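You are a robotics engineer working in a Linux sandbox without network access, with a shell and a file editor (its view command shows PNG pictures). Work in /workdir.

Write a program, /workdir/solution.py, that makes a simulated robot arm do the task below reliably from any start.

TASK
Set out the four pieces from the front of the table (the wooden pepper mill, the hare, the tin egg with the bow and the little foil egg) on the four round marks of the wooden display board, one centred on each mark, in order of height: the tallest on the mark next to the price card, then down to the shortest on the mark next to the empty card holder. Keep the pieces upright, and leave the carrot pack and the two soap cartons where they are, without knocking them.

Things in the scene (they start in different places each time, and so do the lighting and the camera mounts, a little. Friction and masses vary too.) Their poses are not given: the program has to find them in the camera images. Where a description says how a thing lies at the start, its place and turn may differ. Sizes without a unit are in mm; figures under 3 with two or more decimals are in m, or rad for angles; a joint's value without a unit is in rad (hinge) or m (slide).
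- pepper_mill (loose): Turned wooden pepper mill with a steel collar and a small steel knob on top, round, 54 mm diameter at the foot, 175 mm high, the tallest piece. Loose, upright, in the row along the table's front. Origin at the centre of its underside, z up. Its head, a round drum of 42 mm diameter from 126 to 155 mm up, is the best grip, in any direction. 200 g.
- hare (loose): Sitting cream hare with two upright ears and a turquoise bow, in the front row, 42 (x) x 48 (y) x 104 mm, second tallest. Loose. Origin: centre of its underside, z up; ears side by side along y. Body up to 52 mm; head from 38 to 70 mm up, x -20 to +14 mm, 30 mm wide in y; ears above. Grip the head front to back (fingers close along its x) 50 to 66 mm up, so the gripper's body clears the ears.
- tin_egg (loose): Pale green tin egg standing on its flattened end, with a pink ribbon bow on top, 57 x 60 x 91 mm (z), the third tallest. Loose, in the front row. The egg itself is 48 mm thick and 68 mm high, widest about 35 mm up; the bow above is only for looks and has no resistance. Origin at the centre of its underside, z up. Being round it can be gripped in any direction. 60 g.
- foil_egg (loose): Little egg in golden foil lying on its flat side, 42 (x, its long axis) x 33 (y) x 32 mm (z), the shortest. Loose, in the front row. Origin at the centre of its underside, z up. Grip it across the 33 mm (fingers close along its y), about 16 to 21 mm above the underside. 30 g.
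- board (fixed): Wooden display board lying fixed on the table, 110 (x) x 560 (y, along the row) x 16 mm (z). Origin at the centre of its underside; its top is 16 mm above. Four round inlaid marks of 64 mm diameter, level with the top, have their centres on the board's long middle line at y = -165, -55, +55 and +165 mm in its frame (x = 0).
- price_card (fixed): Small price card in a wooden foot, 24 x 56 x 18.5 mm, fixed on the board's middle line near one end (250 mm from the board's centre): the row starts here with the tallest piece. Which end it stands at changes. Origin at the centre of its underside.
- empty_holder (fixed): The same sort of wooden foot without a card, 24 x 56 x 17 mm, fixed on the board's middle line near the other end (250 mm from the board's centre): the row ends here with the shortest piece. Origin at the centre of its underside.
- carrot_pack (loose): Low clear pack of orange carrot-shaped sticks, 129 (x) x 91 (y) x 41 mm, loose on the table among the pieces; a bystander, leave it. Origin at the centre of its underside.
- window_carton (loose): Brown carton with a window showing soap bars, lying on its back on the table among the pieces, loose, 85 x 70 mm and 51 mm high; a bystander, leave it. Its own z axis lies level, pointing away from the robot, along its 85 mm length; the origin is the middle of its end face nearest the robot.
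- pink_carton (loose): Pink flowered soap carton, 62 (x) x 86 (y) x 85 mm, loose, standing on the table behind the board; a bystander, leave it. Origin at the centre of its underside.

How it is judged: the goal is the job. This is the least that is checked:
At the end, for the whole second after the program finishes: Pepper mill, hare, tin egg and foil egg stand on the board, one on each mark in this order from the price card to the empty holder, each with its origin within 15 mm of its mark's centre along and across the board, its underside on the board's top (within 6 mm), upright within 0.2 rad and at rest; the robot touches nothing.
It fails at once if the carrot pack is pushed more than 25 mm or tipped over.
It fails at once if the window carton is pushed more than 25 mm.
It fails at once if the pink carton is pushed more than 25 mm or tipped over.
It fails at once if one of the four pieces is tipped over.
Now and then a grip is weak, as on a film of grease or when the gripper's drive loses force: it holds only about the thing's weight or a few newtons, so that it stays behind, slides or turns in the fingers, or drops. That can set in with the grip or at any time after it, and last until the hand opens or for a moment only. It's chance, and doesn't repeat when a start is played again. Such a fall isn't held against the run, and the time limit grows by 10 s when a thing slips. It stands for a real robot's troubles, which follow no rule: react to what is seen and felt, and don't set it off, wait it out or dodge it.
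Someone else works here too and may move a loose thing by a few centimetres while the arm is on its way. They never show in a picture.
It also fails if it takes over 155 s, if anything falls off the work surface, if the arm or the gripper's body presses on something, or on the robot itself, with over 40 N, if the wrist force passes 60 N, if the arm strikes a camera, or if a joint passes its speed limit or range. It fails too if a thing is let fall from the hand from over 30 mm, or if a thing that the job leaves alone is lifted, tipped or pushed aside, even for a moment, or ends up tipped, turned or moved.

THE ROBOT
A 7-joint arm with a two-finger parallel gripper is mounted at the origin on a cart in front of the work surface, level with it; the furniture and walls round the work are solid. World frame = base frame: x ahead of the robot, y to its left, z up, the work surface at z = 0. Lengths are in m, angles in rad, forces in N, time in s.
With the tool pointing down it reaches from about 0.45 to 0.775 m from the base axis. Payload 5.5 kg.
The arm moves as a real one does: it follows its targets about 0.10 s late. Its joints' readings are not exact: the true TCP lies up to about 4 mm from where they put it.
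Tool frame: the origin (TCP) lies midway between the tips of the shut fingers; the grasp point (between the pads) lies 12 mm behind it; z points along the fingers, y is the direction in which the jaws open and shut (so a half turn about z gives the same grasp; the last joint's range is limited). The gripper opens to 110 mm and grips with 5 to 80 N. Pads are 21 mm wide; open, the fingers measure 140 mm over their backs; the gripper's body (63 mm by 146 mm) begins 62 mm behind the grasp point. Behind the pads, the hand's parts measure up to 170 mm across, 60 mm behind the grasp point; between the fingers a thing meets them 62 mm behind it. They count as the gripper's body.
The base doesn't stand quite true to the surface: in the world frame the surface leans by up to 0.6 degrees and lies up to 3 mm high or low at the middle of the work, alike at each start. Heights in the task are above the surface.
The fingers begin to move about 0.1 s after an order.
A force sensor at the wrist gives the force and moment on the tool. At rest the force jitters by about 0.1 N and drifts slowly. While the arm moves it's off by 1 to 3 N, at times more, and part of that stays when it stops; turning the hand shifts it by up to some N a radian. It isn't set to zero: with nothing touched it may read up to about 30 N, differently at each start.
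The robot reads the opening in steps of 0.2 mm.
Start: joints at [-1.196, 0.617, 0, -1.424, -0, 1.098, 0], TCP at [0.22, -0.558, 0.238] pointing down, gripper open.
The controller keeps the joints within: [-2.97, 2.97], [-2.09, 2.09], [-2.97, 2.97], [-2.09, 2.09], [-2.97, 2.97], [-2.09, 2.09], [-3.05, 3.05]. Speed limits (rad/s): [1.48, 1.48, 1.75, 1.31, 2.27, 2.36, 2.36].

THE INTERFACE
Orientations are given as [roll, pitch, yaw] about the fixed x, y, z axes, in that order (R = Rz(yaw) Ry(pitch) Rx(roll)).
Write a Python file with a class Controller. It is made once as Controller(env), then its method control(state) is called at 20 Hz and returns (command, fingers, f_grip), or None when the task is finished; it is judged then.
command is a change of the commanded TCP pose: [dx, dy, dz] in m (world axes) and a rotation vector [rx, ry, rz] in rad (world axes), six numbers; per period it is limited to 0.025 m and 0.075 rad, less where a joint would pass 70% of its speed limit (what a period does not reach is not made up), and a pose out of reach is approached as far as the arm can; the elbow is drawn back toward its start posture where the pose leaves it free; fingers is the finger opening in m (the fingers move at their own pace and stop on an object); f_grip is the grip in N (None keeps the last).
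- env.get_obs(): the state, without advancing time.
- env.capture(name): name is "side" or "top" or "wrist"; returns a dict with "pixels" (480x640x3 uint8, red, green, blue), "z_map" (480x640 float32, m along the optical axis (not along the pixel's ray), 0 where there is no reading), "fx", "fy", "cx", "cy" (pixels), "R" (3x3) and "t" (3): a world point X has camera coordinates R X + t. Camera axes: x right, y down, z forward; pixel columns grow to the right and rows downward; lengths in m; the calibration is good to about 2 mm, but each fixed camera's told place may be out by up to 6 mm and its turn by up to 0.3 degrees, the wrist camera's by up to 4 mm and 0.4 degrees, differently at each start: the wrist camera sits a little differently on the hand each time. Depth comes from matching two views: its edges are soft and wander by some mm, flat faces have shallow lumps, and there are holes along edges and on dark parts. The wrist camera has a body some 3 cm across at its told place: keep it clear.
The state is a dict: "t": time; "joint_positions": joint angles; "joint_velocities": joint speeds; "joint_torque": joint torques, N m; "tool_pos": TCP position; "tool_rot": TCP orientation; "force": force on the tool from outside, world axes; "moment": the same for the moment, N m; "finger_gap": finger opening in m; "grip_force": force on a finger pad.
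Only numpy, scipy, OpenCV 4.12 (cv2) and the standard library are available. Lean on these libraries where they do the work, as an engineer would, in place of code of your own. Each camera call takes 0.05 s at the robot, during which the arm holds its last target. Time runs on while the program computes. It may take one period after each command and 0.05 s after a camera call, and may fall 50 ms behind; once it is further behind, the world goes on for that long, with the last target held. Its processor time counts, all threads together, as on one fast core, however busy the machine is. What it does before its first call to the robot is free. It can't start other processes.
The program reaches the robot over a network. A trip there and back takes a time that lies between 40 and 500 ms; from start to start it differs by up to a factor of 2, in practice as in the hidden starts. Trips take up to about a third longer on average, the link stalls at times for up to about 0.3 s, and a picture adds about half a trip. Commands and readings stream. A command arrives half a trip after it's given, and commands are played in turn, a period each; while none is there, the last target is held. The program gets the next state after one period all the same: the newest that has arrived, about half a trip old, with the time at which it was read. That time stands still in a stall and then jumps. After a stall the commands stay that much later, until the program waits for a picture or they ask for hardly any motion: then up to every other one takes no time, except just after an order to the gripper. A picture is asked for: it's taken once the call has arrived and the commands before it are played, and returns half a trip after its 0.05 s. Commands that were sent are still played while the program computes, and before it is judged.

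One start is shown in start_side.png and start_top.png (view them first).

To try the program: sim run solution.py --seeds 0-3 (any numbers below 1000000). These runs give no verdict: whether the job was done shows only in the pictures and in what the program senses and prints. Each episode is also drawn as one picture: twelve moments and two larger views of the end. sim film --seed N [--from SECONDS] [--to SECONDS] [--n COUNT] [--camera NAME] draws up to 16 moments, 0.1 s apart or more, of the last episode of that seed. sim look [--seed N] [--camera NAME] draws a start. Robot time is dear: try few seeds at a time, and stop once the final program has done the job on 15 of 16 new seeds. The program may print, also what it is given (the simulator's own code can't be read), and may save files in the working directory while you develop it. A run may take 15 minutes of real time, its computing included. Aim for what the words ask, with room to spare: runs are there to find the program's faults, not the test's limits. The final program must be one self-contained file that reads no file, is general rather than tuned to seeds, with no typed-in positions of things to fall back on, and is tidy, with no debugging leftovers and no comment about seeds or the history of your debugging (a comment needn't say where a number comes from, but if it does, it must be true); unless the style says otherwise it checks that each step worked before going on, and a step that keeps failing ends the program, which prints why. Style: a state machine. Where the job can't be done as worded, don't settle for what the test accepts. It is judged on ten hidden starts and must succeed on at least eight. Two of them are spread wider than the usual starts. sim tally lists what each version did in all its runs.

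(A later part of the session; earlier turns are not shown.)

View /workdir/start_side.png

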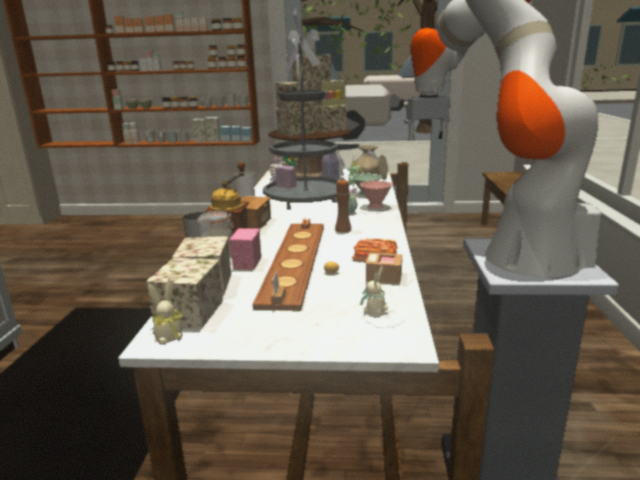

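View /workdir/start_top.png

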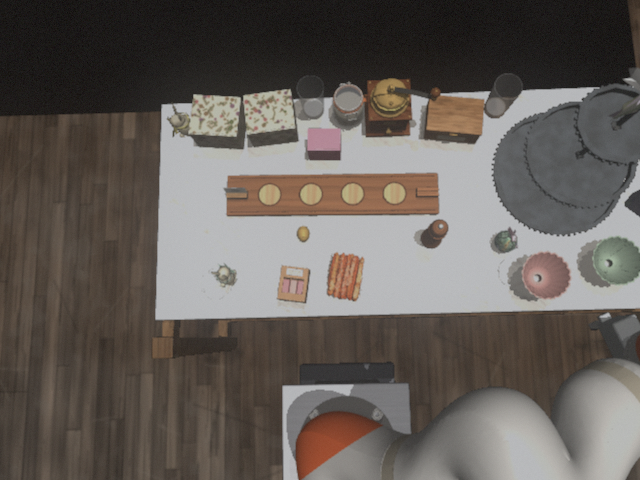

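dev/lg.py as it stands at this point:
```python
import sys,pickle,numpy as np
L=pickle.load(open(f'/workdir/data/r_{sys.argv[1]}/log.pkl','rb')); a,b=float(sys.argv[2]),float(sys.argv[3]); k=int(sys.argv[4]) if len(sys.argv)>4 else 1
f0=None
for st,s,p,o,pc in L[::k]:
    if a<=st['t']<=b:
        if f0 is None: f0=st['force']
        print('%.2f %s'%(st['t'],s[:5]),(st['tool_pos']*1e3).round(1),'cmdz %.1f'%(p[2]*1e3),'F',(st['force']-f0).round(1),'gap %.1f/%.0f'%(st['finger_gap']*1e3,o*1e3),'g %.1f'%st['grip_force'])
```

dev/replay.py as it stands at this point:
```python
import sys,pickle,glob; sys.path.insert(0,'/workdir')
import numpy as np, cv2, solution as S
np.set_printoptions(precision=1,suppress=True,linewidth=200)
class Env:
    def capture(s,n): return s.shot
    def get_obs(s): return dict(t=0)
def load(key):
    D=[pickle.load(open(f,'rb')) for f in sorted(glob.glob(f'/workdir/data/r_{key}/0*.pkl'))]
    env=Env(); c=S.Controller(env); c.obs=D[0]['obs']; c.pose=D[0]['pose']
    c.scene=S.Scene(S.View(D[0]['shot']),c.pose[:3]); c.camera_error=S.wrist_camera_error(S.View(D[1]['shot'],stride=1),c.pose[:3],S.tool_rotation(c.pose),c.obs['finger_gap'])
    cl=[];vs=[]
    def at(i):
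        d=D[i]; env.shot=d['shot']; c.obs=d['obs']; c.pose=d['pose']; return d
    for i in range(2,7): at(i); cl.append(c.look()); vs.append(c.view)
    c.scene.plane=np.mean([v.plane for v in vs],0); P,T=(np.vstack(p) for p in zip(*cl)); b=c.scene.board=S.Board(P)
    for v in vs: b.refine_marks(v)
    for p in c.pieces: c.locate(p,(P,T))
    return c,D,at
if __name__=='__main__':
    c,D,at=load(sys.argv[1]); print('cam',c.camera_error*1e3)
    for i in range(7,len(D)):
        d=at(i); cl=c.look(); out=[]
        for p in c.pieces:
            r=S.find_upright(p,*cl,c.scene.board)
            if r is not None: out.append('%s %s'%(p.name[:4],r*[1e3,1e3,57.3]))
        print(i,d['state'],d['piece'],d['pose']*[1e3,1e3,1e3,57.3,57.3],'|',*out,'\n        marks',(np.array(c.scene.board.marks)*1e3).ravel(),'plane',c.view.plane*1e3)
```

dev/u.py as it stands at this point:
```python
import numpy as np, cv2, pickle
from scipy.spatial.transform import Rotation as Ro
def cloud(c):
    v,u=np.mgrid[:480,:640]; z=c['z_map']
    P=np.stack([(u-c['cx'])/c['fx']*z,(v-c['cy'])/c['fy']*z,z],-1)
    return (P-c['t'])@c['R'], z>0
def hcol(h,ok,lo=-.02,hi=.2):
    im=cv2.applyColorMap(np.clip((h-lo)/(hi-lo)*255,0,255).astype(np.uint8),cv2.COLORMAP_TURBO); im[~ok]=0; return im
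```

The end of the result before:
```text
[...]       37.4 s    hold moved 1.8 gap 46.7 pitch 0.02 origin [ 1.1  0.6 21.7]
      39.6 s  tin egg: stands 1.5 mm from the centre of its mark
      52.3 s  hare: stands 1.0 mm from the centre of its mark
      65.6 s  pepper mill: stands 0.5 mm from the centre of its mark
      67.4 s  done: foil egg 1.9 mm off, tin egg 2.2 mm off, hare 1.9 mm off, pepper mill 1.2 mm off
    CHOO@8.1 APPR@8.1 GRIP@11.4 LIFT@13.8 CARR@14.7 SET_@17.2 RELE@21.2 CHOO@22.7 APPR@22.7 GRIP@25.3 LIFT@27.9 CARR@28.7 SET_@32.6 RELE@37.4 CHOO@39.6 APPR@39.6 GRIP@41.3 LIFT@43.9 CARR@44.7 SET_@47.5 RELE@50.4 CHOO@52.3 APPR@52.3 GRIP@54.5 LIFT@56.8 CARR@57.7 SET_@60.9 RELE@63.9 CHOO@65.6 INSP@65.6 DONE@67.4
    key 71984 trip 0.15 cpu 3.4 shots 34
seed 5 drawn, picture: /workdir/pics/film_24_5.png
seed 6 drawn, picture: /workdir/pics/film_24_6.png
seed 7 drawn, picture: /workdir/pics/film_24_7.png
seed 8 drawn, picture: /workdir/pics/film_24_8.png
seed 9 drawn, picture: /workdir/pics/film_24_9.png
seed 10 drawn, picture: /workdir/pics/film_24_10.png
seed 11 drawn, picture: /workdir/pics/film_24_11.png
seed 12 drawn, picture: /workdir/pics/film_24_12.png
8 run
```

```bash
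cd /workdir/dev; python3 lg.py 3462 63.7 66.8; echo; python3 lg.py 92643 63.7 66.8;  sim film --seed 8 --from 64.2 --to 67.5 --n 16 --camera wrist; sim film --seed 9 --from 64.2 --to 67.5 --n 16 --camera wrist
```

View /workdir/pics/film_24_8.png

```text
63.72 LIFT [526.1 -56.  136. ] cmdz 138.5 F [0. 0. 0.] gap 41.5/0 g 18.0
63.77 LIFT [526.2 -56.  137.3] cmdz 138.5 F [0.3 0.9 0.1] gap 41.5/0 g 18.0
63.82 CARRY [526.2 -56.  138. ] cmdz 140.2 F [ 0.1  1.1 -0.4] gap 41.5/0 g 18.0
64.22 CARRY [526.1 -56.  138.4] cmdz 143.4 F [-0.2  0.6 -1. ] gap 41.5/0 g 18.0
64.28 CARRY [526.1 -56.  138.4] cmdz 146.6 F [-0.   0.5 -0.8] gap 41.5/0 g 18.0
64.32 CARRY [526.1 -56.  138.4] cmdz 149.9 F [-0.2  0.5 -1. ] gap 41.5/0 g 18.0
64.38 CARRY [526.1 -56.  138.5] cmdz 151.3 F [ 0.2  0.6 -1.6] gap 41.5/0 g 18.0
64.42 CARRY [526.1 -55.9 139.2] cmdz 151.3 F [ 0.2  0.8 -2.6] gap 41.5/0 g 18.0
64.47 CARRY [526.  -55.8 140.7] cmdz 151.3 F [ 0.3 -0.1 -1.9] gap 41.5/0 g 18.0
64.53 CARRY [526.2 -55.  143.7] cmdz 151.3 F [ 1.   0.1 -0.3] gap 41.5/0 g 18.0
64.58 CARRY [526.5 -53.3 146.3] cmdz 151.3 F [-0.4 -0.9 -0.9] gap 41.5/0 g 18.0
64.62 CARRY [527.1 -50.1 148.7] cmdz 151.9 F [-0.  -1.8 -1.1] gap 41.5/0 g 18.0
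64.67 CARRY [527.7 -45.2 150.3] cmdz 153.7 F [ 0.1 -1.3  1.2] gap 41.5/0 g 18.0
64.72 CARRY [528.4 -39.  151. ] cmdz 156.8 F [0.9 1.1 0.5] gap 41.5/0 g 18.0
64.78 CARRY [528.7 -32.3 151.2] cmdz 160.8 F [0.8 1.6 0. ] gap 41.5/0 g 18.0
64.83 CARRY [528.9 -25.4 151.2] cmdz 164.5 F [ 1.8  1.2 -0.4] gap 41.5/0 g 18.0
64.88 CARRY [528.6 -18.4 151.4] cmdz 167.2 F [ 0.4  0.8 -1.5] gap 41.5/0 g 18.0
64.92 CARRY [528.2 -11.6 152.1] cmdz 169.4 F [-1.1  1.2 -2.3] gap 41.5/0 g 18.0
64.97 CARRY [527.6  -5.2 153.7] cmdz 170.8 F [ 0.1  0.5 -1.6] gap 41.5/0 g 18.0
65.03 CARRY [526.9   0.8 156.4] cmdz 171.8 F [-0.8  2.3 -1.5] gap 41.5/0 g 18.0
65.08 CARRY [526.1   6.4 159.9] cmdz 172.7 F [0.5 2.1 0.2] gap 41.5/0 g 18.0
65.12 CARRY [525.2  12.1 163.3] cmdz 172.8 F [-0.3  1.2 -0.9] gap 41.5/0 g 18.0
65.17 CARRY [524.1  18.  166.2] cmdz 172.8 F [-0.8  0.6 -1.2] gap 41.5/0 g 18.0
65.22 CARRY [523.1  23.1 168.1] cmdz 172.3 F [-1.7  0.1 -0.9] gap 41.5/0 g 18.0
65.27 CARRY [521.8  29.5 169.9] cmdz 171.7 F [ 0.6  0.8 -0.7] gap 41.5/0 g 18.0
65.33 CARRY [520.   37.1 171.4] cmdz 170.3 F [ 0.1 -0.3 -2.4] gap 41.5/0 g 18.0
65.38 CARRY [518.4  43.7 172.2] cmdz 167.9 F [ 0.2  0.3 -1.3] gap 41.5/0 g 18.0
65.42 CARRY [516.8  50.4 172.6] cmdz 164.6 F [ 0.5  0.7 -1.5] gap 41.5/0 g 18.0
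65.47 CARRY [515.1  57.1 172.6] cmdz 160.4 F [-0.6  0.7 -0.9] gap 41.5/0 g 18.0
65.53 CARRY [513.4  63.8 172.3] cmdz 156.4 F [-0.1  0.4 -0.9] gap 41.5/0 g 18.0
65.58 CARRY [511.7  70.5 171.6] cmdz 153.5 F [ 0.7  1.6 -0.2] gap 41.5/0 g 18.0
65.62 CARRY [510.1  76.9 170.2] cmdz 151.9 F [0.7 0.2 0.4] gap 41.5/0 g 18.0
65.67 CARRY [508.6  83.1 168. ] cmdz 151.3 F [1.  0.5 1.1] gap 41.5/0 g 18.0
65.72 RELEA [507.5  88.9 165.2] cmdz 151.3 F [ 5.5  2.7 33.6] gap 41.5/42 g 18.0
66.28 RELEA [501.  120.2 151.6] cmdz 151.3 F [ 0.4  1.4 12. ] gap 41.5/43 g 28.9
66.33 RELEA [501.  120.2 151.6] cmdz 151.3 F [ 0.8  1.4 11.8] gap 41.5/44 g 28.9
66.38 RELEA [501.  120.2 151.6] cmdz 151.3 F [ 0.8  1.4 12.2] gap 41.5/45 g 28.9
66.42 RELEA [501.  120.2 151.6] cmdz 151.3 F [ 1.2  2.  10.3] gap 41.5/46 g 24.8
66.47 RELEA [501.  120.2 151.6] cmdz 151.3 F [ 1.5  2.  10.9] gap 41.5/66 g 24.3
66.53 RELEA [501.  120.2 151.6] cmdz 151.3 F [ 1.6  1.8 11. ] gap 41.5/66 g 24.3
66.58 RELEA [500.9 120.2 151.5] cmdz 151.3 F [-0.5  1.1  0.8] gap 42.4/66 g 0.0
66.62 RELEA [500.7 120.1 151.4] cmdz 151.3 F [-0.2  0.9  1. ] gap 43.5/66 g 0.0
66.67 RELEA [500.7 120.1 151.3] cmdz 151.3 F [-0.   0.9  0.8] gap 44.7/66 g 0.0
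66.72 RELEA [500.7 120.1 151.3] cmdz 151.3 F [-0.1  0.7  0.6] gap 45.8/66 g 0.0
66.77 RELEA [500.7 120.1 151.3] cmdz 151.3 F [0.1 0.6 0.8] gap 51.1/66 g 0.0

64.04 CARRY [512.2 -99.6 138.8] cmdz 143.6 F [0. 0. 0.] gap 41.7/0 g 18.0
64.09 CARRY [512.2 -99.6 138.8] cmdz 146.6 F [ 0.2 -0.1  0. ] gap 41.7/0 g 18.0
64.14 CARRY [512.2 -99.6 138.8] cmdz 149.5 F [ 0.2 -0.1 -0.3] gap 41.7/0 g 18.0
64.19 CARRY [512.2 -99.6 139.2] cmdz 150.7 F [ 0.2  0.2 -0.8] gap 41.7/0 g 18.0
64.24 CARRY [512.3 -99.4 140.6] cmdz 150.7 F [-0.9  0.  -0.7] gap 41.7/0 g 18.0
64.29 CARRY [512.8 -99.1 142.8] cmdz 150.7 F [-1.2  0.3 -0.8] gap 41.7/0 g 18.0
64.34 CARRY [514.3 -98.2 145.4] cmdz 150.7 F [-0.9  0.4  0.2] gap 41.7/0 g 18.0
64.39 CARRY [517.1 -96.3 147.9] cmdz 150.7 F [-0.9 -0.7  0.1] gap 41.7/0 g 18.0
64.44 CARRY [521.1 -93.4 149.6] cmdz 150.7 F [-1.4 -0.9  0.9] gap 41.7/0 g 18.0
64.49 CARRY [525.7 -89.4 150.3] cmdz 150.7 F [-1.2 -1.5 -0.2] gap 41.7/0 g 18.0
64.54 CARRY [530.2 -84.6 150.6] cmdz 150.7 F [ 0.2 -1.1  0. ] gap 41.7/0 g 18.0
64.59 CARRY [534.1 -79.1 150.6] cmdz 150.7 F [2.8 0.1 0.1] gap 41.7/0 g 18.0
64.64 CARRY [537.2 -73.1 150.6] cmdz 150.7 F [ 0.5 -1.  -0.2] gap 41.7/0 g 18.0
64.69 CARRY [539.5 -66.7 150.6] cmdz 150.7 F [ 0.9 -0.4 -1. ] gap 41.7/0 g 18.0
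64.74 CARRY [540.8 -60.  150.6] cmdz 150.7 F [ 0.7 -1.2  1.2] gap 41.7/0 g 18.0
64.79 CARRY [541.4 -53.1 150.6] cmdz 150.8 F [ 1.3 -1.7  0.4] gap 41.7/0 g 18.0
64.84 CARRY [541.3 -46.1 150.6] cmdz 151.5 F [ 0.8 -1.7  0.7] gap 41.7/0 g 18.0
64.89 CARRY [540.6 -39.2 150.6] cmdz 153.3 F [1.7 0.7 1.6] gap 41.7/0 g 18.0
64.94 CARRY [539.5 -32.3 150.6] cmdz 156.4 F [1.3 0.2 1.5] gap 41.7/0 g 18.0
64.99 CARRY [538.  -25.5 150.6] cmdz 160.7 F [-0.2 -1.1  1.4] gap 41.7/0 g 18.0
65.04 CARRY [536.2 -18.8 150.8] cmdz 164.7 F [ 1.  -1.2 -0.1] gap 41.7/0 g 18.0
65.08 CARRY [534.6 -13.3 151.2] cmdz 167.6 F [ 0.5  0.9 -1.7] gap 41.7/0 g 18.0
65.14 CARRY [532.1  -6.1 152.9] cmdz 169.2 F [-0.1  0.7 -1.2] gap 41.7/0 g 18.0
65.19 CARRY [ 5.301e+02 -3.000e-01  1.555e+02] cmdz 169.6 F [ 0.3  0.6 -1.9] gap 41.7/0 g 18.0
65.24 CARRY [528.2   5.  159.1] cmdz 169.5 F [-0.3 -0.6  0.2] gap 41.7/0 g 18.0
65.29 CARRY [526.3  10.1 162.8] cmdz 169.5 F [1.6 0.2 0.1] gap 41.7/0 g 18.0
65.33 CARRY [524.6  14.6 165.4] cmdz 169.4 F [ 1.1  0.2 -0.1] gap 41.7/0 g 18.0
65.39 CARRY [522.   21.3 167.9] cmdz 169.4 F [0.9 0.1 0.6] gap 41.7/0 g 18.0
65.44 CARRY [519.5  27.4 168.9] cmdz 169.4 F [ 0.6 -0.7  0.8] gap 41.7/0 g 18.0
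65.49 CARRY [516.8  33.8 169.3] cmdz 168.1 F [ 1.  -1.1 -0.1] gap 41.7/0 g 18.0
65.54 CARRY [514.2  40.2 169.4] cmdz 165.6 F [-0.3  0.6 -1.1] gap 41.7/0 g 18.0
65.59 CARRY [511.6  46.7 169.4] cmdz 161.9 F [-0.3  0.8 -0.9] gap 41.7/0 g 18.0
65.64 CARRY [509.   53.2 169.3] cmdz 157.2 F [ 1.   1.5 -0.4] gap 41.7/0 g 18.0
65.68 CARRY [507.   58.6 169.2] cmdz 153.9 F [1.1 0.4 0.7] gap 41.7/0 g 18.0
65.74 CARRY [504.5  65.9 168.1] cmdz 151.7 F [-0.5  0.9  0.8] gap 41.7/0 g 18.0
65.79 CARRY [502.5  71.7 166. ] cmdz 150.7 F [1.6 0.9 8.3] gap 41.7/0 g 18.0
65.84 RELEA [501.4  77.2 163.3] cmdz 150.7 F [ 3.6  3.9 27.5] gap 41.7/42 g 18.0
66.30 RELEA [495.1 102.8 150.7] cmdz 150.7 F [0.2 0.5 0.2] gap 41.7/43 g 18.2
66.34 RELEA [495.1 102.8 150.7] cmdz 150.7 F [0.5 0.5 0.2] gap 41.7/44 g 18.2
66.40 RELEA [495.1 102.8 150.7] cmdz 150.7 F [0.4 0.5 0.2] gap 41.7/46 g 18.2
66.45 RELEA [495.1 102.8 150.7] cmdz 150.7 F [0.4 0.3 0.1] gap 41.7/47 g 18.2
66.49 RELEA [495.1 102.8 150.7] cmdz 150.7 F [0.3 0.2 0.2] gap 41.7/66 g 18.2
66.55 RELEA [495.1 102.8 150.7] cmdz 150.7 F [0.1 0.2 0.4] gap 42.4/66 g 1.2
66.60 RELEA [495.1 102.8 150.7] cmdz 150.7 F [0.5 0.6 2.6] gap 43.3/66 g 0.0
66.64 RELEA [495.1 102.8 150.7] cmdz 150.7 F [0.7 0.1 2.3] gap 44.2/66 g 0.0
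66.70 RELEA [495.1 102.8 150.7] cmdz 150.7 F [0.7 0.3 2.3] gap 45.6/66 g 0.0
66.74 RELEA [495.1 102.9 150.7] cmdz 150.7 F [0.5 0.3 2.2] gap 47.9/66 g 0.0
66.80 RELEA [495.1 102.8 150.7] cmdz 150.7 F [0.3 0.3 2.4] gap 59.7/66 g 0.0
picture: /workdir/dev/pics/part_0_8.png
picture: /workdir/dev/pics/part_1_9.png
```

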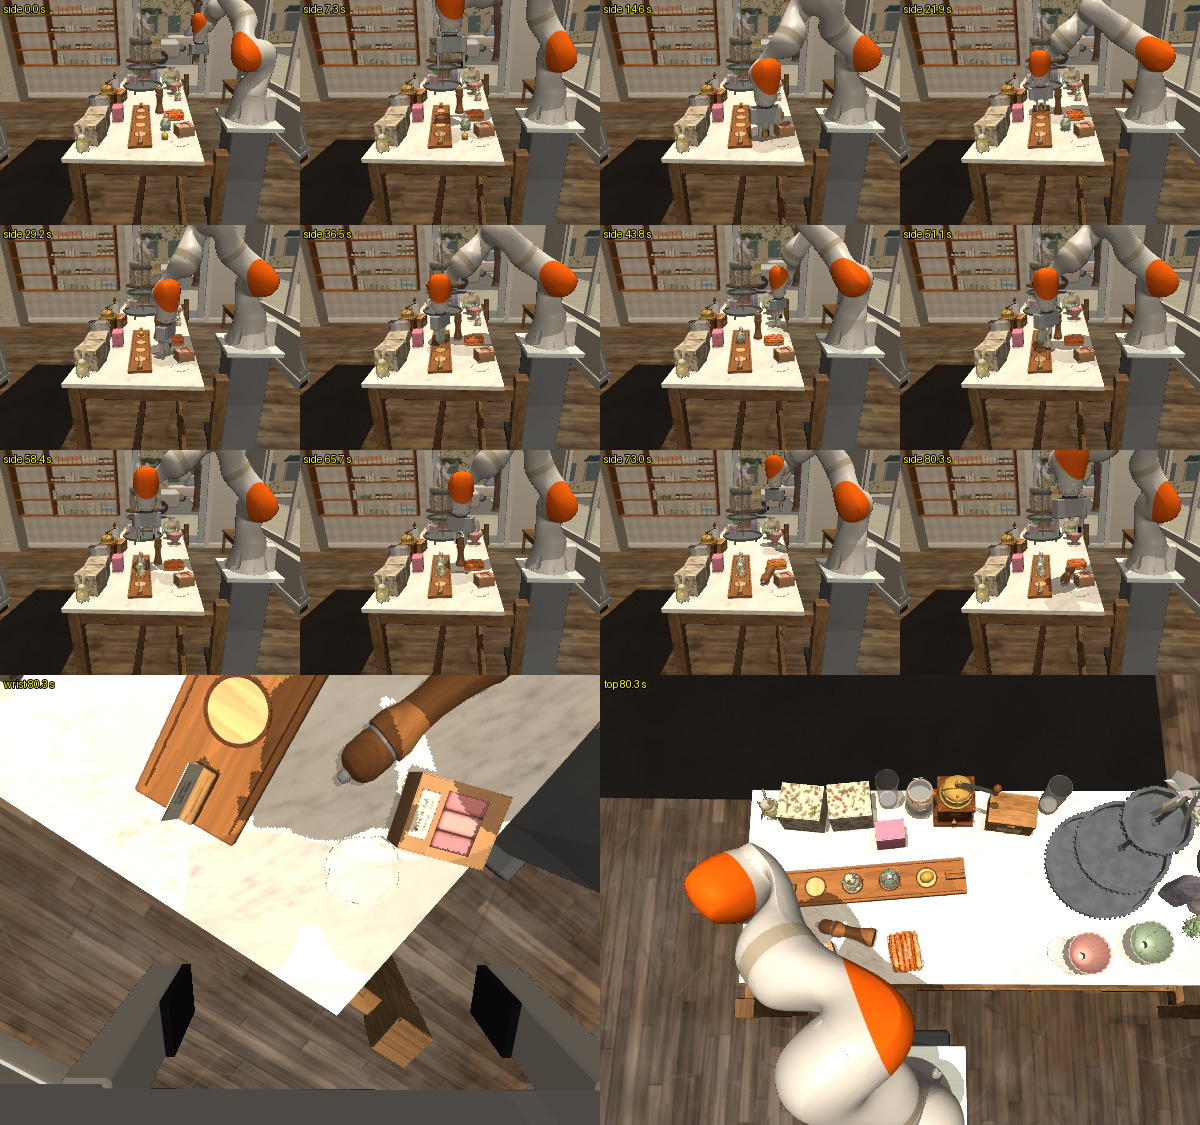

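```bash
cd /workdir/dev; cat > t2.py <<'E'
from replay import *
from u import hcol
import os
ims=[]
for key in sorted(k[2:] for k in os.listdir('../data') if k.startswith('r_')):
    c,D,at=load(key); cl=[]
    for i in range(2,7): at(i); cl.append(c.look())
    P,T=(np.vstack(p) for p in zip(*cl)); m=(P[:,2]>.008)&(P[:,2]<.06)&(c.scene.board.edge_distance(P)>.006); P=P[m];T=T[m]
    for g in S.clusters(P,.003):
        ce,a,b,an=S.bounding_box(P[g])
        if .06<a<.11 and .07<b<.15 and ce[0]<.6 and ce[1]>-.35:
            print(key,ce*1e3,'%.0f x %.0f'%(a*1e3,b*1e3),np.percentile(P[g,2],[5,50,95,99.5])*1e3,np.percentile(T[g],[5,25,50,75,95],axis=0).T.ravel()*100)
            if b>.11 and len(ims)<4:
                Q=P[g].copy(); Q[:,:2]=(Q[:,:2]-ce)@np.c_[S.heading(an),S.heading(an+np.pi/2)]
                im=np.zeros((700,480,3),np.uint8); col=hcol(Q[None,:,2],np.ones((1,len(Q)),bool),0,.045)[0]; o=np.argsort(Q[:,2])
                for q,cc in zip(Q[o],col[o]): cv2.circle(im,(int(240+q[0]*3000),int(180+q[1]*3000)),1,cc.tolist(),-1)
                cv2.rectangle(im,(240-193,180-136),(240+193,180+136),(255,255,255))
                i=min(range(2,7),key=lambda i:abs(S.bearing(D[i]['pose'])-S.bearing(ce))); at(i); c.look(); v=c.view
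                y,x=np.mgrid[-170:170,-240:240]/3000; W=ce+np.outer(x.ravel(),S.heading(an))+np.outer(y.ravel(),S.heading(an+np.pi/2))
                uv,_=v.project(np.c_[W,0*W[:,0]+.025]); im[360:]=cv2.remap(v.pixels[...,::-1].copy(),uv.reshape(340,480,2).astype(np.float32),None,cv2.INTER_CUBIC)
                ims.append(im)
cv2.imwrite('../m.png',np.hstack(ims))
E
python3 t2.py
```

View /workdir/m.png

View /workdir/dev/pics/part_0_8.png

```text
138828 [401.5 218.5] 75 x 87 [33.7 49.4 51.7 52.3] [34.7 40.2 42.1 42.3 42.5 27.8 30.1 33.2 33.3 33.7]
138828 [432.1 -10.5] 92 x 116 [20.  36.  41.4 42.3] [45.7 49.  52.2 56.5 59.4 28.6 29.4 29.8 31.3 31.8]
208315 [408.7  -6.7] 102 x 117 [17.8 35.6 41.5 42.5] [44.7 48.  50.7 53.6 57.  28.1 29.1 30.  31.1 32.2]
208315 [387.5 375.4] 72 x 86 [21.4 48.  51.9 52.5] [33.5 38.6 40.6 42.3 43.2 28.9 31.9 33.  33.2 33.6]
26730 [419.9 -49.2] 90 x 115 [17.2 35.8 41.6 42.6] [44.1 46.4 48.5 51.1 54.  28.6 29.4 29.8 31.2 31.5]
26730 [416.7 276.2] 73 x 86 [21.3 48.5 51.8 52.4] [34.6 39.5 40.4 41.1 41.9 28.6 30.8 33.1 33.3 33.7]
3462 [387.3 238. ] 76 x 85 [24.4 48.6 52.1 52.8] [34.5 42.3 44.4 45.1 45.3 27.9 31.  32.9 33.2 34.2]
3462 [429.6  25.9] 90 x 113 [18.7 36.2 41.8 42.6] [46.  50.8 54.5 58.7 61.7 27.7 28.8 29.8 30.9 33. ]
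41067 [424.8 -38.6] 93 x 112 [19.2 35.9 41.6 42.7] [44.5 49.2 53.6 58.4 61.8 28.  29.1 30.6 31.4 33.6]
41067 [509.6 254.1] 74 x 86 [24.  49.4 51.9 52.6] [33.8 41.9 43.6 44.3 44.5 28.2 31.7 33.1 33.2 33.9]
49657 [398.1 256.6] 74 x 86 [24.3 48.8 51.7 52.5] [34.8 40.7 42.3 42.7 43.1 28.  30.5 33.2 33.4 33.9]
49657 [422.7 -10.4] 91 x 113 [17.9 35.8 41.5 42.5] [45.9 49.4 52.6 56.9 59.8 28.3 29.4 29.8 31.4 32. ]
59375 [415.5 -36.4] 89 x 114 [17.5 35.7 41.7 42.9] [45.9 49.2 52.3 56.6 59.8 28.4 29.4 29.7 31.3 31.8]
59375 [433.7 215. ] 73 x 88 [33.1 49.9 52.2 52.7] [34.6 40.2 41.8 42.2 42.4 27.8 30.2 33.2 33.3 33.7]
6881 [421.9  -8.2] 88 x 114 [18.4 36.3 41.8 42.7] [45.9 49.2 52.5 56.5 59.2 28.5 29.3 29.7 31.3 31.8]
6881 [417.8 196.4] 74 x 86 [23.8 48.8 51.9 52.5] [34.8 40.4 42.2 42.5 42.7 27.8 30.1 33.2 33.3 33.7]
71984 [381.8 221.7] 75 x 84 [36.8 49.7 52.  52.6] [34.1 40.4 42.2 42.6 42.8 28.  30.4 33.3 33.5 33.9]
71984 [440.4 -37.4] 90 x 115 [17.8 36.3 41.8 42.7] [45.6 49.2 52.6 57.2 60.9 28.3 29.5 29.9 31.6 32.2]
83806 [413.9 -25.6] 90 x 118 [18.3 35.7 41.5 42.4] [45.4 48.8 51.7 55.6 58.4 28.7 29.4 29.8 31.3 31.7]
83806 [442.6 378.7] 74 x 82 [23.5 48.  52.1 52.8] [34.8 40.3 41.6 42.4 42.6 27.9 30.2 33.1 33.2 33.6]
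92643 [429.    0.7] 86 x 116 [18.1 36.1 41.7 42.8] [44.  47.  49.7 52.7 58.2 28.4 29.5 30.4 31.4 32.7]
92643 [412.4 238.8] 75 x 89 [32.6 49.3 52.  52.7] [34.2 39.3 41.5 42.2 42.8 28.5 31.  33.2 33.3 33.9]
93231 [385.9 288.2] 75 x 89 [20.3 47.6 51.8 52.4] [34.9 41.  42.3 42.6 43.  28.  31.  33.3 33.4 33.8]
93231 [ 423.9 -150.5] 97 x 113 [19.  36.5 41.8 42.7] [43.3 47.9 52.4 57.2 60.6 28.5 29.6 30.9 31.7 33.4]
```

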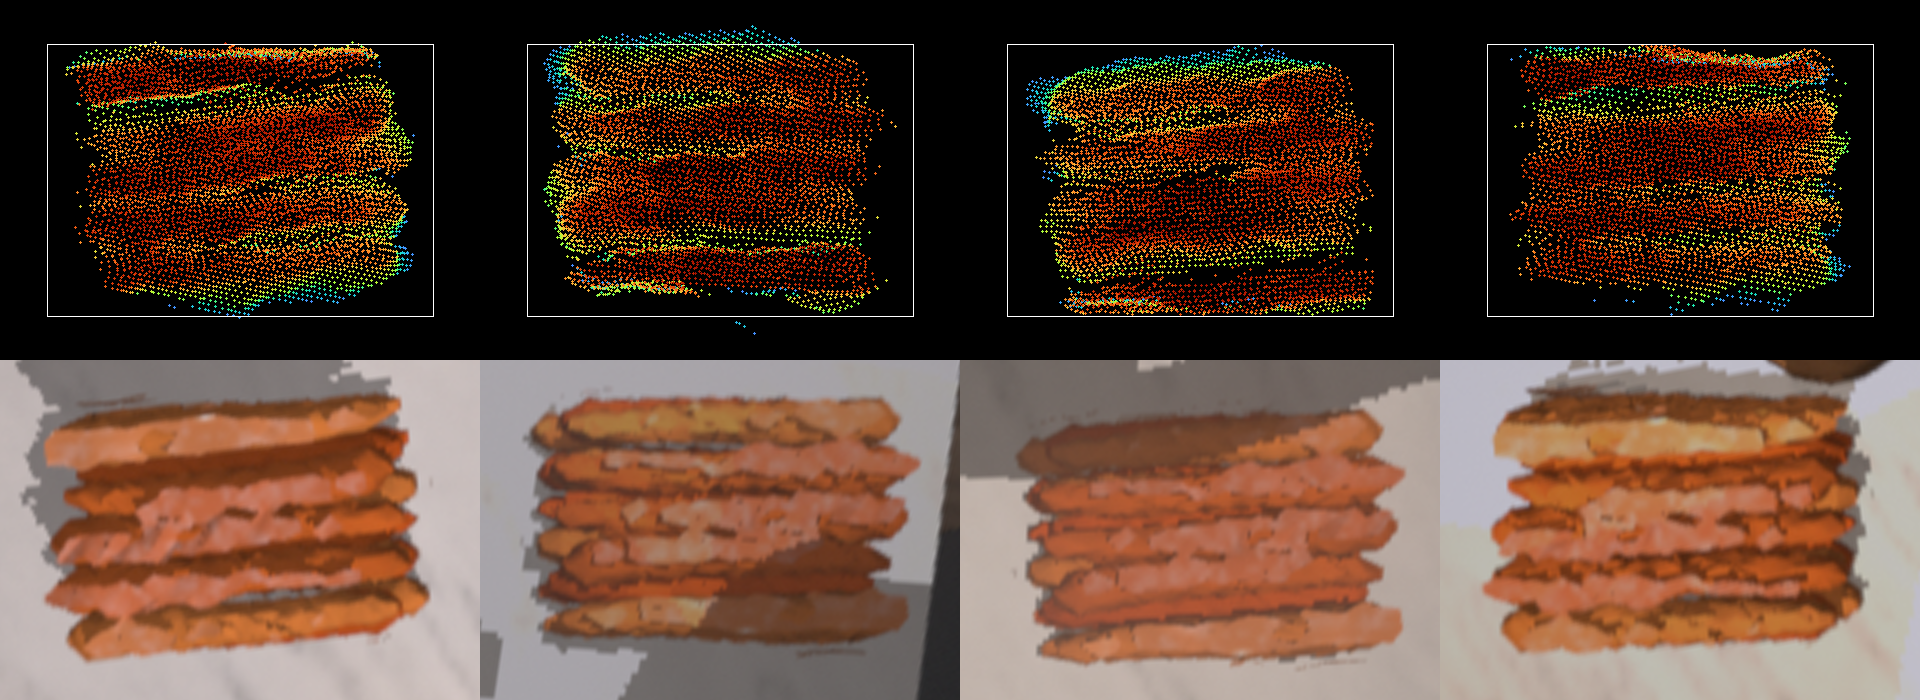

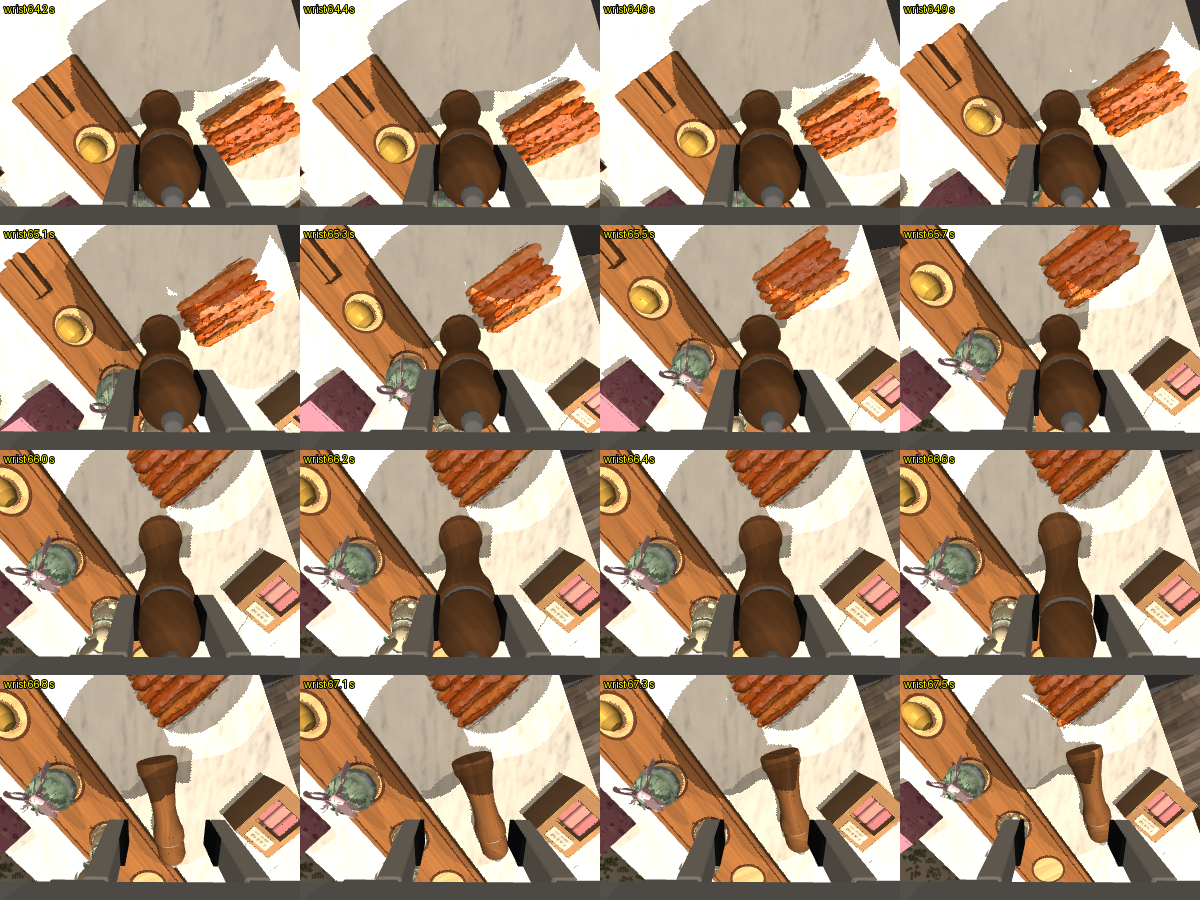

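```bash
cd /workdir/dev; cat > ev.py <<'E'
import sys,pickle,os,numpy as np
for key in sys.argv[1:] or sorted(k[2:] for k in os.listdir('../data') if k.startswith('r_')):
    L=pickle.load(open(f'/workdir/data/r_{key}/log.pkl','rb')); seg=[]; out=[]
    for st,s,p,o,pc in L:
        if s in('LIFT','CARRY','SET_DOWN','RESCUE'): seg.append((st['t'],st['finger_gap']*1e3,st['grip_force'],pc))
        elif seg:
            a=np.array([x[:3] for x in seg]); out.append('%s %.1f-%.1f g%.0f-%.0f'%(seg[0][3][:4],a[:,1].min(),a[:,1].max(),a[:,2].min(),a[:,2].max())); seg=[]
    print(key,' | '.join(out))
E
python3 ev.py; python3 lg.py 59375 51.5 58.6 4;  python3 lg.py 71984 33 38 5
```

```text
138828 foil 31.0-31.0 g10-10 | tin  47.4-47.4 g12-12 | pepp 41.7-41.7 g18-18 | hare 32.6-32.6 g12-12
208315 tin  47.2-47.2 g12-12 | hare 32.8-32.8 g12-12 | pepp 41.7-41.7 g18-18 | foil 31.0-31.0 g10-10
26730 foil 31.0-31.0 g10-10 | tin  47.0-47.0 g12-12 | hare 32.6-32.6 g12-12 | pepp 41.7-41.7 g18-18
3462 foil 31.0-31.0 g10-10 | tin  47.2-47.2 g12-12 | hare 32.8-32.8 g12-12 | pepp 41.5-41.5 g18-18
41067 foil 36.0-36.0 g10-10 | tin  46.7-47.0 g12-12 | hare 32.8-32.8 g12-12 | pepp 41.5-41.5 g18-18
49657 foil 31.0-31.0 g10-10 | hare 32.6-32.6 g12-12 | pepp 41.5-41.5 g18-18 | tin  46.5-46.5 g12-12
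59375 foil 31.0-31.0 g10-10 | tin  47.0-47.0 g12-12 | hare 32.6-32.8 g12-12 | pepp 41.7-41.7 g18-18
6881 foil 31.2-31.2 g10-10 | tin  47.7-47.7 g12-12 | hare 32.6-32.8 g12-12 | pepp 41.7-41.7 g18-18
71984 foil 31.0-31.0 g10-10 | tin  46.7-46.7 g12-12 | hare 32.6-32.6 g12-12 | pepp 41.5-41.5 g18-18
83806 foil 31.0-31.0 g10-10 | tin  46.3-46.3 g12-12 | hare 32.6-32.6 g12-12 | pepp 41.5-41.5 g18-18
92643 foil 31.5-31.5 g10-10 | tin  46.5-46.5 g12-12 | hare 32.6-32.6 g12-12 | pepp 41.7-41.7 g18-18 | pepp 41.7-41.7 g18-18
93231 foil 31.0-31.0 g10-10 | tin  46.5-46.5 g12-12 | hare 32.8-32.8 g12-12 | pepp 41.7-41.7 g18-18
51.57 GRIP [ 447.6 -173.1   45.7] cmdz 45.6 F [0. 0. 0.] gap 34.7/0 g 0.1
51.77 GRIP [ 447.6 -173.2   45.7] cmdz 45.6 F [-0.2 -0.2  0.4] gap 32.8/0 g 11.8
51.97 LIFT [ 447.6 -173.2   45.7] cmdz 46.3 F [-0.5 -0.2  0.7] gap 32.8/0 g 12.1
52.48 LIFT [ 447.6 -173.1   45.7] cmdz 53.6 F [-0.  -0.1  0.4] gap 32.8/0 g 12.1
52.67 LIFT [ 447.5 -173.1   49. ] cmdz 57.6 F [ 0.7  0.8 -1.7] gap 32.6/0 g 12.0
52.88 LIFT [ 447.6 -173.2   56.3] cmdz 57.6 F [-0.3 -0.7 -0.5] gap 32.6/0 g 12.0
53.52 CARRY [ 447.6 -173.1   57.6] cmdz 66.6 F [-0.2  0.1 -1.3] gap 32.6/0 g 12.0
53.72 CARRY [ 447.5 -173.1   59.3] cmdz 75.0 F [-1.2  0.2 -4.3] gap 32.6/0 g 12.0
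53.92 CARRY [ 450.2 -165.1   70.9] cmdz 88.0 F [-0.8 -0.7 -0.5] gap 32.6/0 g 12.0
54.12 CARRY [ 457.9 -142.2   81.2] cmdz 89.1 F [ 0.7 -0.2 -0.9] gap 32.6/0 g 12.0
54.32 CARRY [ 470.9 -122.7   88.8] cmdz 79.9 F [-1.8  1.8 -1.4] gap 32.6/0 g 12.0
54.52 CARRY [ 494.  -111.8   87.2] cmdz 74.0 F [-0.8  0.3  0.1] gap 32.6/0 g 12.0
54.72 CARRY [ 516.  -116.    75.4] cmdz 89.5 F [-0.2  0.1 -1.5] gap 32.6/0 g 12.0
54.92 CARRY [ 538.  -127.4   79. ] cmdz 105.6 F [ 1.5  0.9 -2.7] gap 32.6/0 g 12.0
55.12 CARRY [ 556.8 -139.    97.5] cmdz 107.7 F [-1.   0.1 -0.5] gap 32.6/0 g 12.0
55.32 CARRY [ 577.2 -150.6  107. ] cmdz 100.7 F [-0.3 -0.2 -3.2] gap 32.6/0 g 12.0
55.52 CARRY [ 604.  -158.7  105.9] cmdz 82.8 F [-0.2 -1.3  0. ] gap 32.6/0 g 12.0
55.72 CARRY [ 625.  -153.3   93.9] cmdz 76.7 F [-0.1 -1.2 -1.7] gap 32.6/0 g 12.0
55.92 CARRY [ 637.3 -140.8   78.5] cmdz 76.7 F [ 0.4 -0.1 -1.6] gap 32.6/0 g 12.0
56.42 SET_D [ 639.2 -138.9   76.6] cmdz 72.7 F [-0.  -0.5 -1.4] gap 32.6/0 g 12.0
56.62 SET_D [ 639.3 -138.9   75.8] cmdz 64.7 F [-0.2 -0.2 -1.4] gap 32.6/0 g 12.0
56.82 SET_D [ 639.2 -138.9   69.5] cmdz 62.4 F [-0.1  0.5 -1.3] gap 32.6/0 g 12.0
57.02 SET_D [ 639.1 -138.9   63. ] cmdz 62.4 F [ 0.3 -0.  -2.1] gap 32.6/0 g 12.0
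57.22 SET_D [ 639.2 -138.9   62.3] cmdz 62.4 F [ 0.1 -0.1 -1.3] gap 32.6/0 g 12.0
57.42 SET_D [ 639.2 -138.9   62.3] cmdz 62.4 F [ 0.1 -0.6 -1.2] gap 32.6/0 g 12.0
57.62 SET_D [ 639.2 -138.9   62.3] cmdz 62.0 F [-0.  -0.2 -1. ] gap 32.6/0 g 12.0
57.82 SET_D [ 639.2 -138.9   62.1] cmdz 62.0 F [-0.   0.1  0.1] gap 32.6/0 g 12.0
58.02 SET_D [ 639.3 -138.9   62.1] cmdz 62.0 F [-0.2 -0.1  1.8] gap 32.6/0 g 12.0
58.22 RELEA [ 639.3 -138.9   62. ] cmdz 62.1 F [-0.2 -0.1  1.8] gap 32.6/34 g 12.0
58.42 RELEA [ 639.3 -138.9   62.1] cmdz 62.1 F [-0.4 -0.1  1.1] gap 32.6/58 g 12.0
33.10 SET_D [616.8  68.7  50.4] cmdz 42.7 F [0. 0. 0.] gap 46.7/0 g 12.0
33.35 SET_D [616.8  68.7  42.8] cmdz 38.7 F [-0.5  0.7 -1. ] gap 46.7/0 g 12.0
33.60 SET_D [616.8  68.7  38.7] cmdz 38.7 F [-0.3  0.3 -0.8] gap 46.7/0 g 12.0
33.85 SET_D [616.8  68.7  38.6] cmdz 38.5 F [-0.2  0.3 -0.6] gap 46.7/0 g 12.0
34.09 SET_D [616.8  68.7  38.5] cmdz 38.3 F [ 0.   0.3 -0.7] gap 46.7/0 g 12.0
34.35 SET_D [616.8  68.7  38.2] cmdz 38.1 F [-0.3  0.3 -0.9] gap 46.7/0 g 12.0
34.60 SET_D [616.8  68.7  38.1] cmdz 37.9 F [-0.2  0.2 -0.6] gap 46.7/0 g 12.0
34.84 SET_D [616.8  68.7  37.8] cmdz 37.7 F [-0.   0.2 -0.8] gap 46.7/0 g 12.0
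35.10 SET_D [616.8  68.7  37.7] cmdz 37.5 F [-0.1  0.3 -1.1] gap 46.7/0 g 12.0
35.34 SET_D [616.8  68.7  37.4] cmdz 37.3 F [-0.2  0.1 -0.5] gap 46.7/0 g 12.0
35.59 SET_D [616.8  68.7  37.3] cmdz 37.1 F [-0.2  0.3 -0.8] gap 46.7/0 g 12.0
35.85 SET_D [616.9  68.7  37.1] cmdz 36.9 F [-0.2  0.3  1.1] gap 46.7/0 g 12.0
36.10 SET_D [616.9  68.7  37. ] cmdz 36.7 F [-0.3  0.2  1.1] gap 46.7/0 g 12.0
36.35 SET_D [616.9  68.7  36.7] cmdz 36.7 F [-0.4  0.7  1.3] gap 46.7/0 g 12.0
36.60 SET_D [616.9  68.7  36.7] cmdz 36.3 F [-0.1  0.6  1.1] gap 46.7/0 g 12.0
36.85 SET_D [616.9  68.7  36.3] cmdz 36.3 F [-0.3  0.7  0.9] gap 46.7/0 g 12.0
37.10 SET_D [616.9  68.7  36.3] cmdz 35.9 F [-0.3  0.7  1.3] gap 46.7/0 g 12.0
37.35 SET_D [616.9  68.7  35.9] cmdz 35.9 F [-0.2  0.1  1.2] gap 46.7/0 g 12.0
37.93 RELEA [616.8  68.6  35.9] cmdz 35.9 F [-0.4 -0.2  0.7] gap 46.7/52 g 12.0
```

```bash
cd /workdir/dev; cat > t3.py <<'E'
from replay import *
import os
from u import hcol
ims=[]
for key in sorted(k[2:] for k in os.listdir('../data') if k.startswith('r_')):
    c,D,at=load(key); out=[]
    P=c.scene.points; im=np.zeros((270,560,3),np.uint8); px=lambda p:(int((.55-p[1])/.002),int((.85-p[0])/.002))
    o=np.argsort(P[:,2]); col=hcol(P[None,o,2],np.ones((1,len(P)),bool),-.02,.18)[0]
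    for p,cc in zip(P[o],col): cv2.circle(im,px(p),1,cc.tolist(),-1)
    L=pickle.load(open(f'/workdir/data/r_{key}/log.pkl','rb')); z0={}
    for st,s,p,o,pc in L:
        if s=='LIFT': z0.setdefault(pc,p[2])
        if s=='CARRY': cv2.circle(im,px(p),2,(255,255,255) if p[2]-z0[pc]<.036 else (0,0,255) if p[2]-z0[pc]<.06 else (255,0,255),-1)
    cv2.putText(im,key,(5,20),0,.6,(0,255,255),2); ims.append(im)
    for i in range(7,len(D)):
        d=at(i); cl=c.look(); R=S.tool_rotation(c.pose).inv()
        if d['piece'] in('foil egg','hare') and (d['state']=='RELEASE' or d['state']=='GRIP'):
            p=[p for p in c.pieces if p.name==d['piece']][0]; p.position=c.pose[:3]
            if c.locate(p,cl,.05):
                out.append('%s %s %s y%.0f'%(p.name[:1],d['state'][:1],R.apply(p.position-c.pose[:3])[:2]*1e3,np.degrees(S.wrap(p.yaw-c.pose[3])))+(' m%s'%(R.apply(np.r_[c.scene.board.marks[p.mark],0]-c.pose[:3])[:2]*1e3) if d['state']=='RELEASE' else ''))
    print(key,' '.join(out))
while len(ims)%3: ims.append(ims[0]*0)
cv2.imwrite('../m.png',np.vstack([np.hstack(ims[i:i+3]) for i in range(0,len(ims),3)]))
E
python3 t3.py
```

View /workdir/m.png

```text
138828 f G [0.2 0. ] y-179 f G [-0.1 -0.5] y176 f R [-1.1 -2.2] y-179 m[-283.  -635.5] f G [-0.   0.5] y178 f G [-0.1 -0.4] y178 f R [ 0.4 -1. ] y-178 m[ 0.5 -2.2] h G [ 0.9 -2. ] y81 h G [ 1. -3.] y80 h R [ 0.8 -4. ] y80 m[ 0.9 -3. ]
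208315 h G [ 0.2 -3.2] y93 h G [ 0.3 -4.3] y93 h R [ 0.1 -3.9] y89 m[ 0.2 -3. ] f G [ 0.1 -0.2] y178 f G [ 0.1 -1. ] y-177 f R [ 0.1 -1. ] y2 m[0.1 0. ]
26730 f G [-0.2 -0.2] y-2 f G [-0.5 -0.6] y-7 f R [-1.5 -1.9] y178 m[212.1 -33.6] f G [-0.3 -0.1] y176 f G [-0.4 -0.7] y-4 f R [ 0.1 -0.6] y0 m[-0.5  1.4] h G [0.4 2.4] y-90 h G [0.1 3.9] y-90 h R [0.2 4. ] y-90 m[0.4 3. ]
3462 f G [-0.1  0.3] y179 f G [-0.2 -0.5] y0 f R [ 0.3 -0.3] y-1 m[-0.1 -0. ] h G [ 0.1 -2.5] y91 h G [ 0.2 -3.7] y92 h R [ 0.1 -4. ] y89 m[ 0.1 -3. ]
41067 f G [-0.  -0.3] y-142 f G [0.1 0.2] y34 f R [0.1 0. ] y34 m[ 0.6 -0.7] h G [ 0.3 -2.8] y91 h G [ 0.4 -3.8] y91 h R [ 0.1 -4.1] y90 m[ 0.3 -3. ]
49657 f G [-0.3 -0. ] y-1 f G [-0.4 -0.5] y178 f R [ 0.4 -0.4] y177 m[ 4.3 -2. ] h G [-0.4  2.6] y-94 h G [-0.4  4. ] y-94 h R [0.2 4.2] y-91 m[-0.4  3. ]
59375 f G [ 0.3 -0.4] y179 f G [-0.1 -0.5] y-6 f R [-1.6 -2.2] y0 m[-107.3 -392.4] f G [ 0.4 -0.3] y-2 f G [ 0.4 -0.4] y-2 f R [ 0.2 -0.6] y-177 m[ 3.9 -0.5] h G [0.  2.6] y-96 h G [-0.3  4.1] y-98 h R [1.1 0.7] y-92 m[1.8 5.5]
6881 f G [ 0.  -0.1] y-177 f G [ 0.  -0.2] y-176 f R [ 0.3 -0.3] y2 m[ 1.2 -1.6] h G [-0.1  2.8] y-100 h G [-0.3  4.1] y-102 h R [-0.4  3.1] y-104 m[-0.1  3. ]
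71984 f G [-0.  -0.1] y-0 f G [-0.1 -0.6] y-180 f R [ 0.4 -0.6] y5 m[ 2.8 -2.3] h G [0.2 2.2] y-92 h G [-0.   3.8] y-91 h R [0.2 4. ] y-90 m[0.2 3. ]
83806 f G [-0.4 -0.2] y-4 f G [-0.5 -0.6] y176 f R [-0.1 -0.6] y-1 m[ 1.3 -2.2] h G [-0.  -3.1] y93 h G [ 0.  -3.7] y92 h R [ 0.1 -3.6] y91 m[ 0.7 -3.6]
92643 f G [0.3 0. ] y179 f G [0.3 0.1] y-3 f R [-0.1 -0.5] y-179 m[ 2.4 -0.8] h G [0.6 2.2] y-92 h G [0.4 3.9] y-93 h R [0.  4.4] y-90 m[0.6 3. ]
93231 f G [-0.1 -0.2] y179 f G [-0.1 -0.4] y178 f R [ 0.4 -0.4] y180 m[ 2.8 -2.7] h G [-0.1 -3.3] y92 h G [ 0.  -3.6] y91 h R [-0.  -3.6] y90 m[-0.1 -3. ]
```

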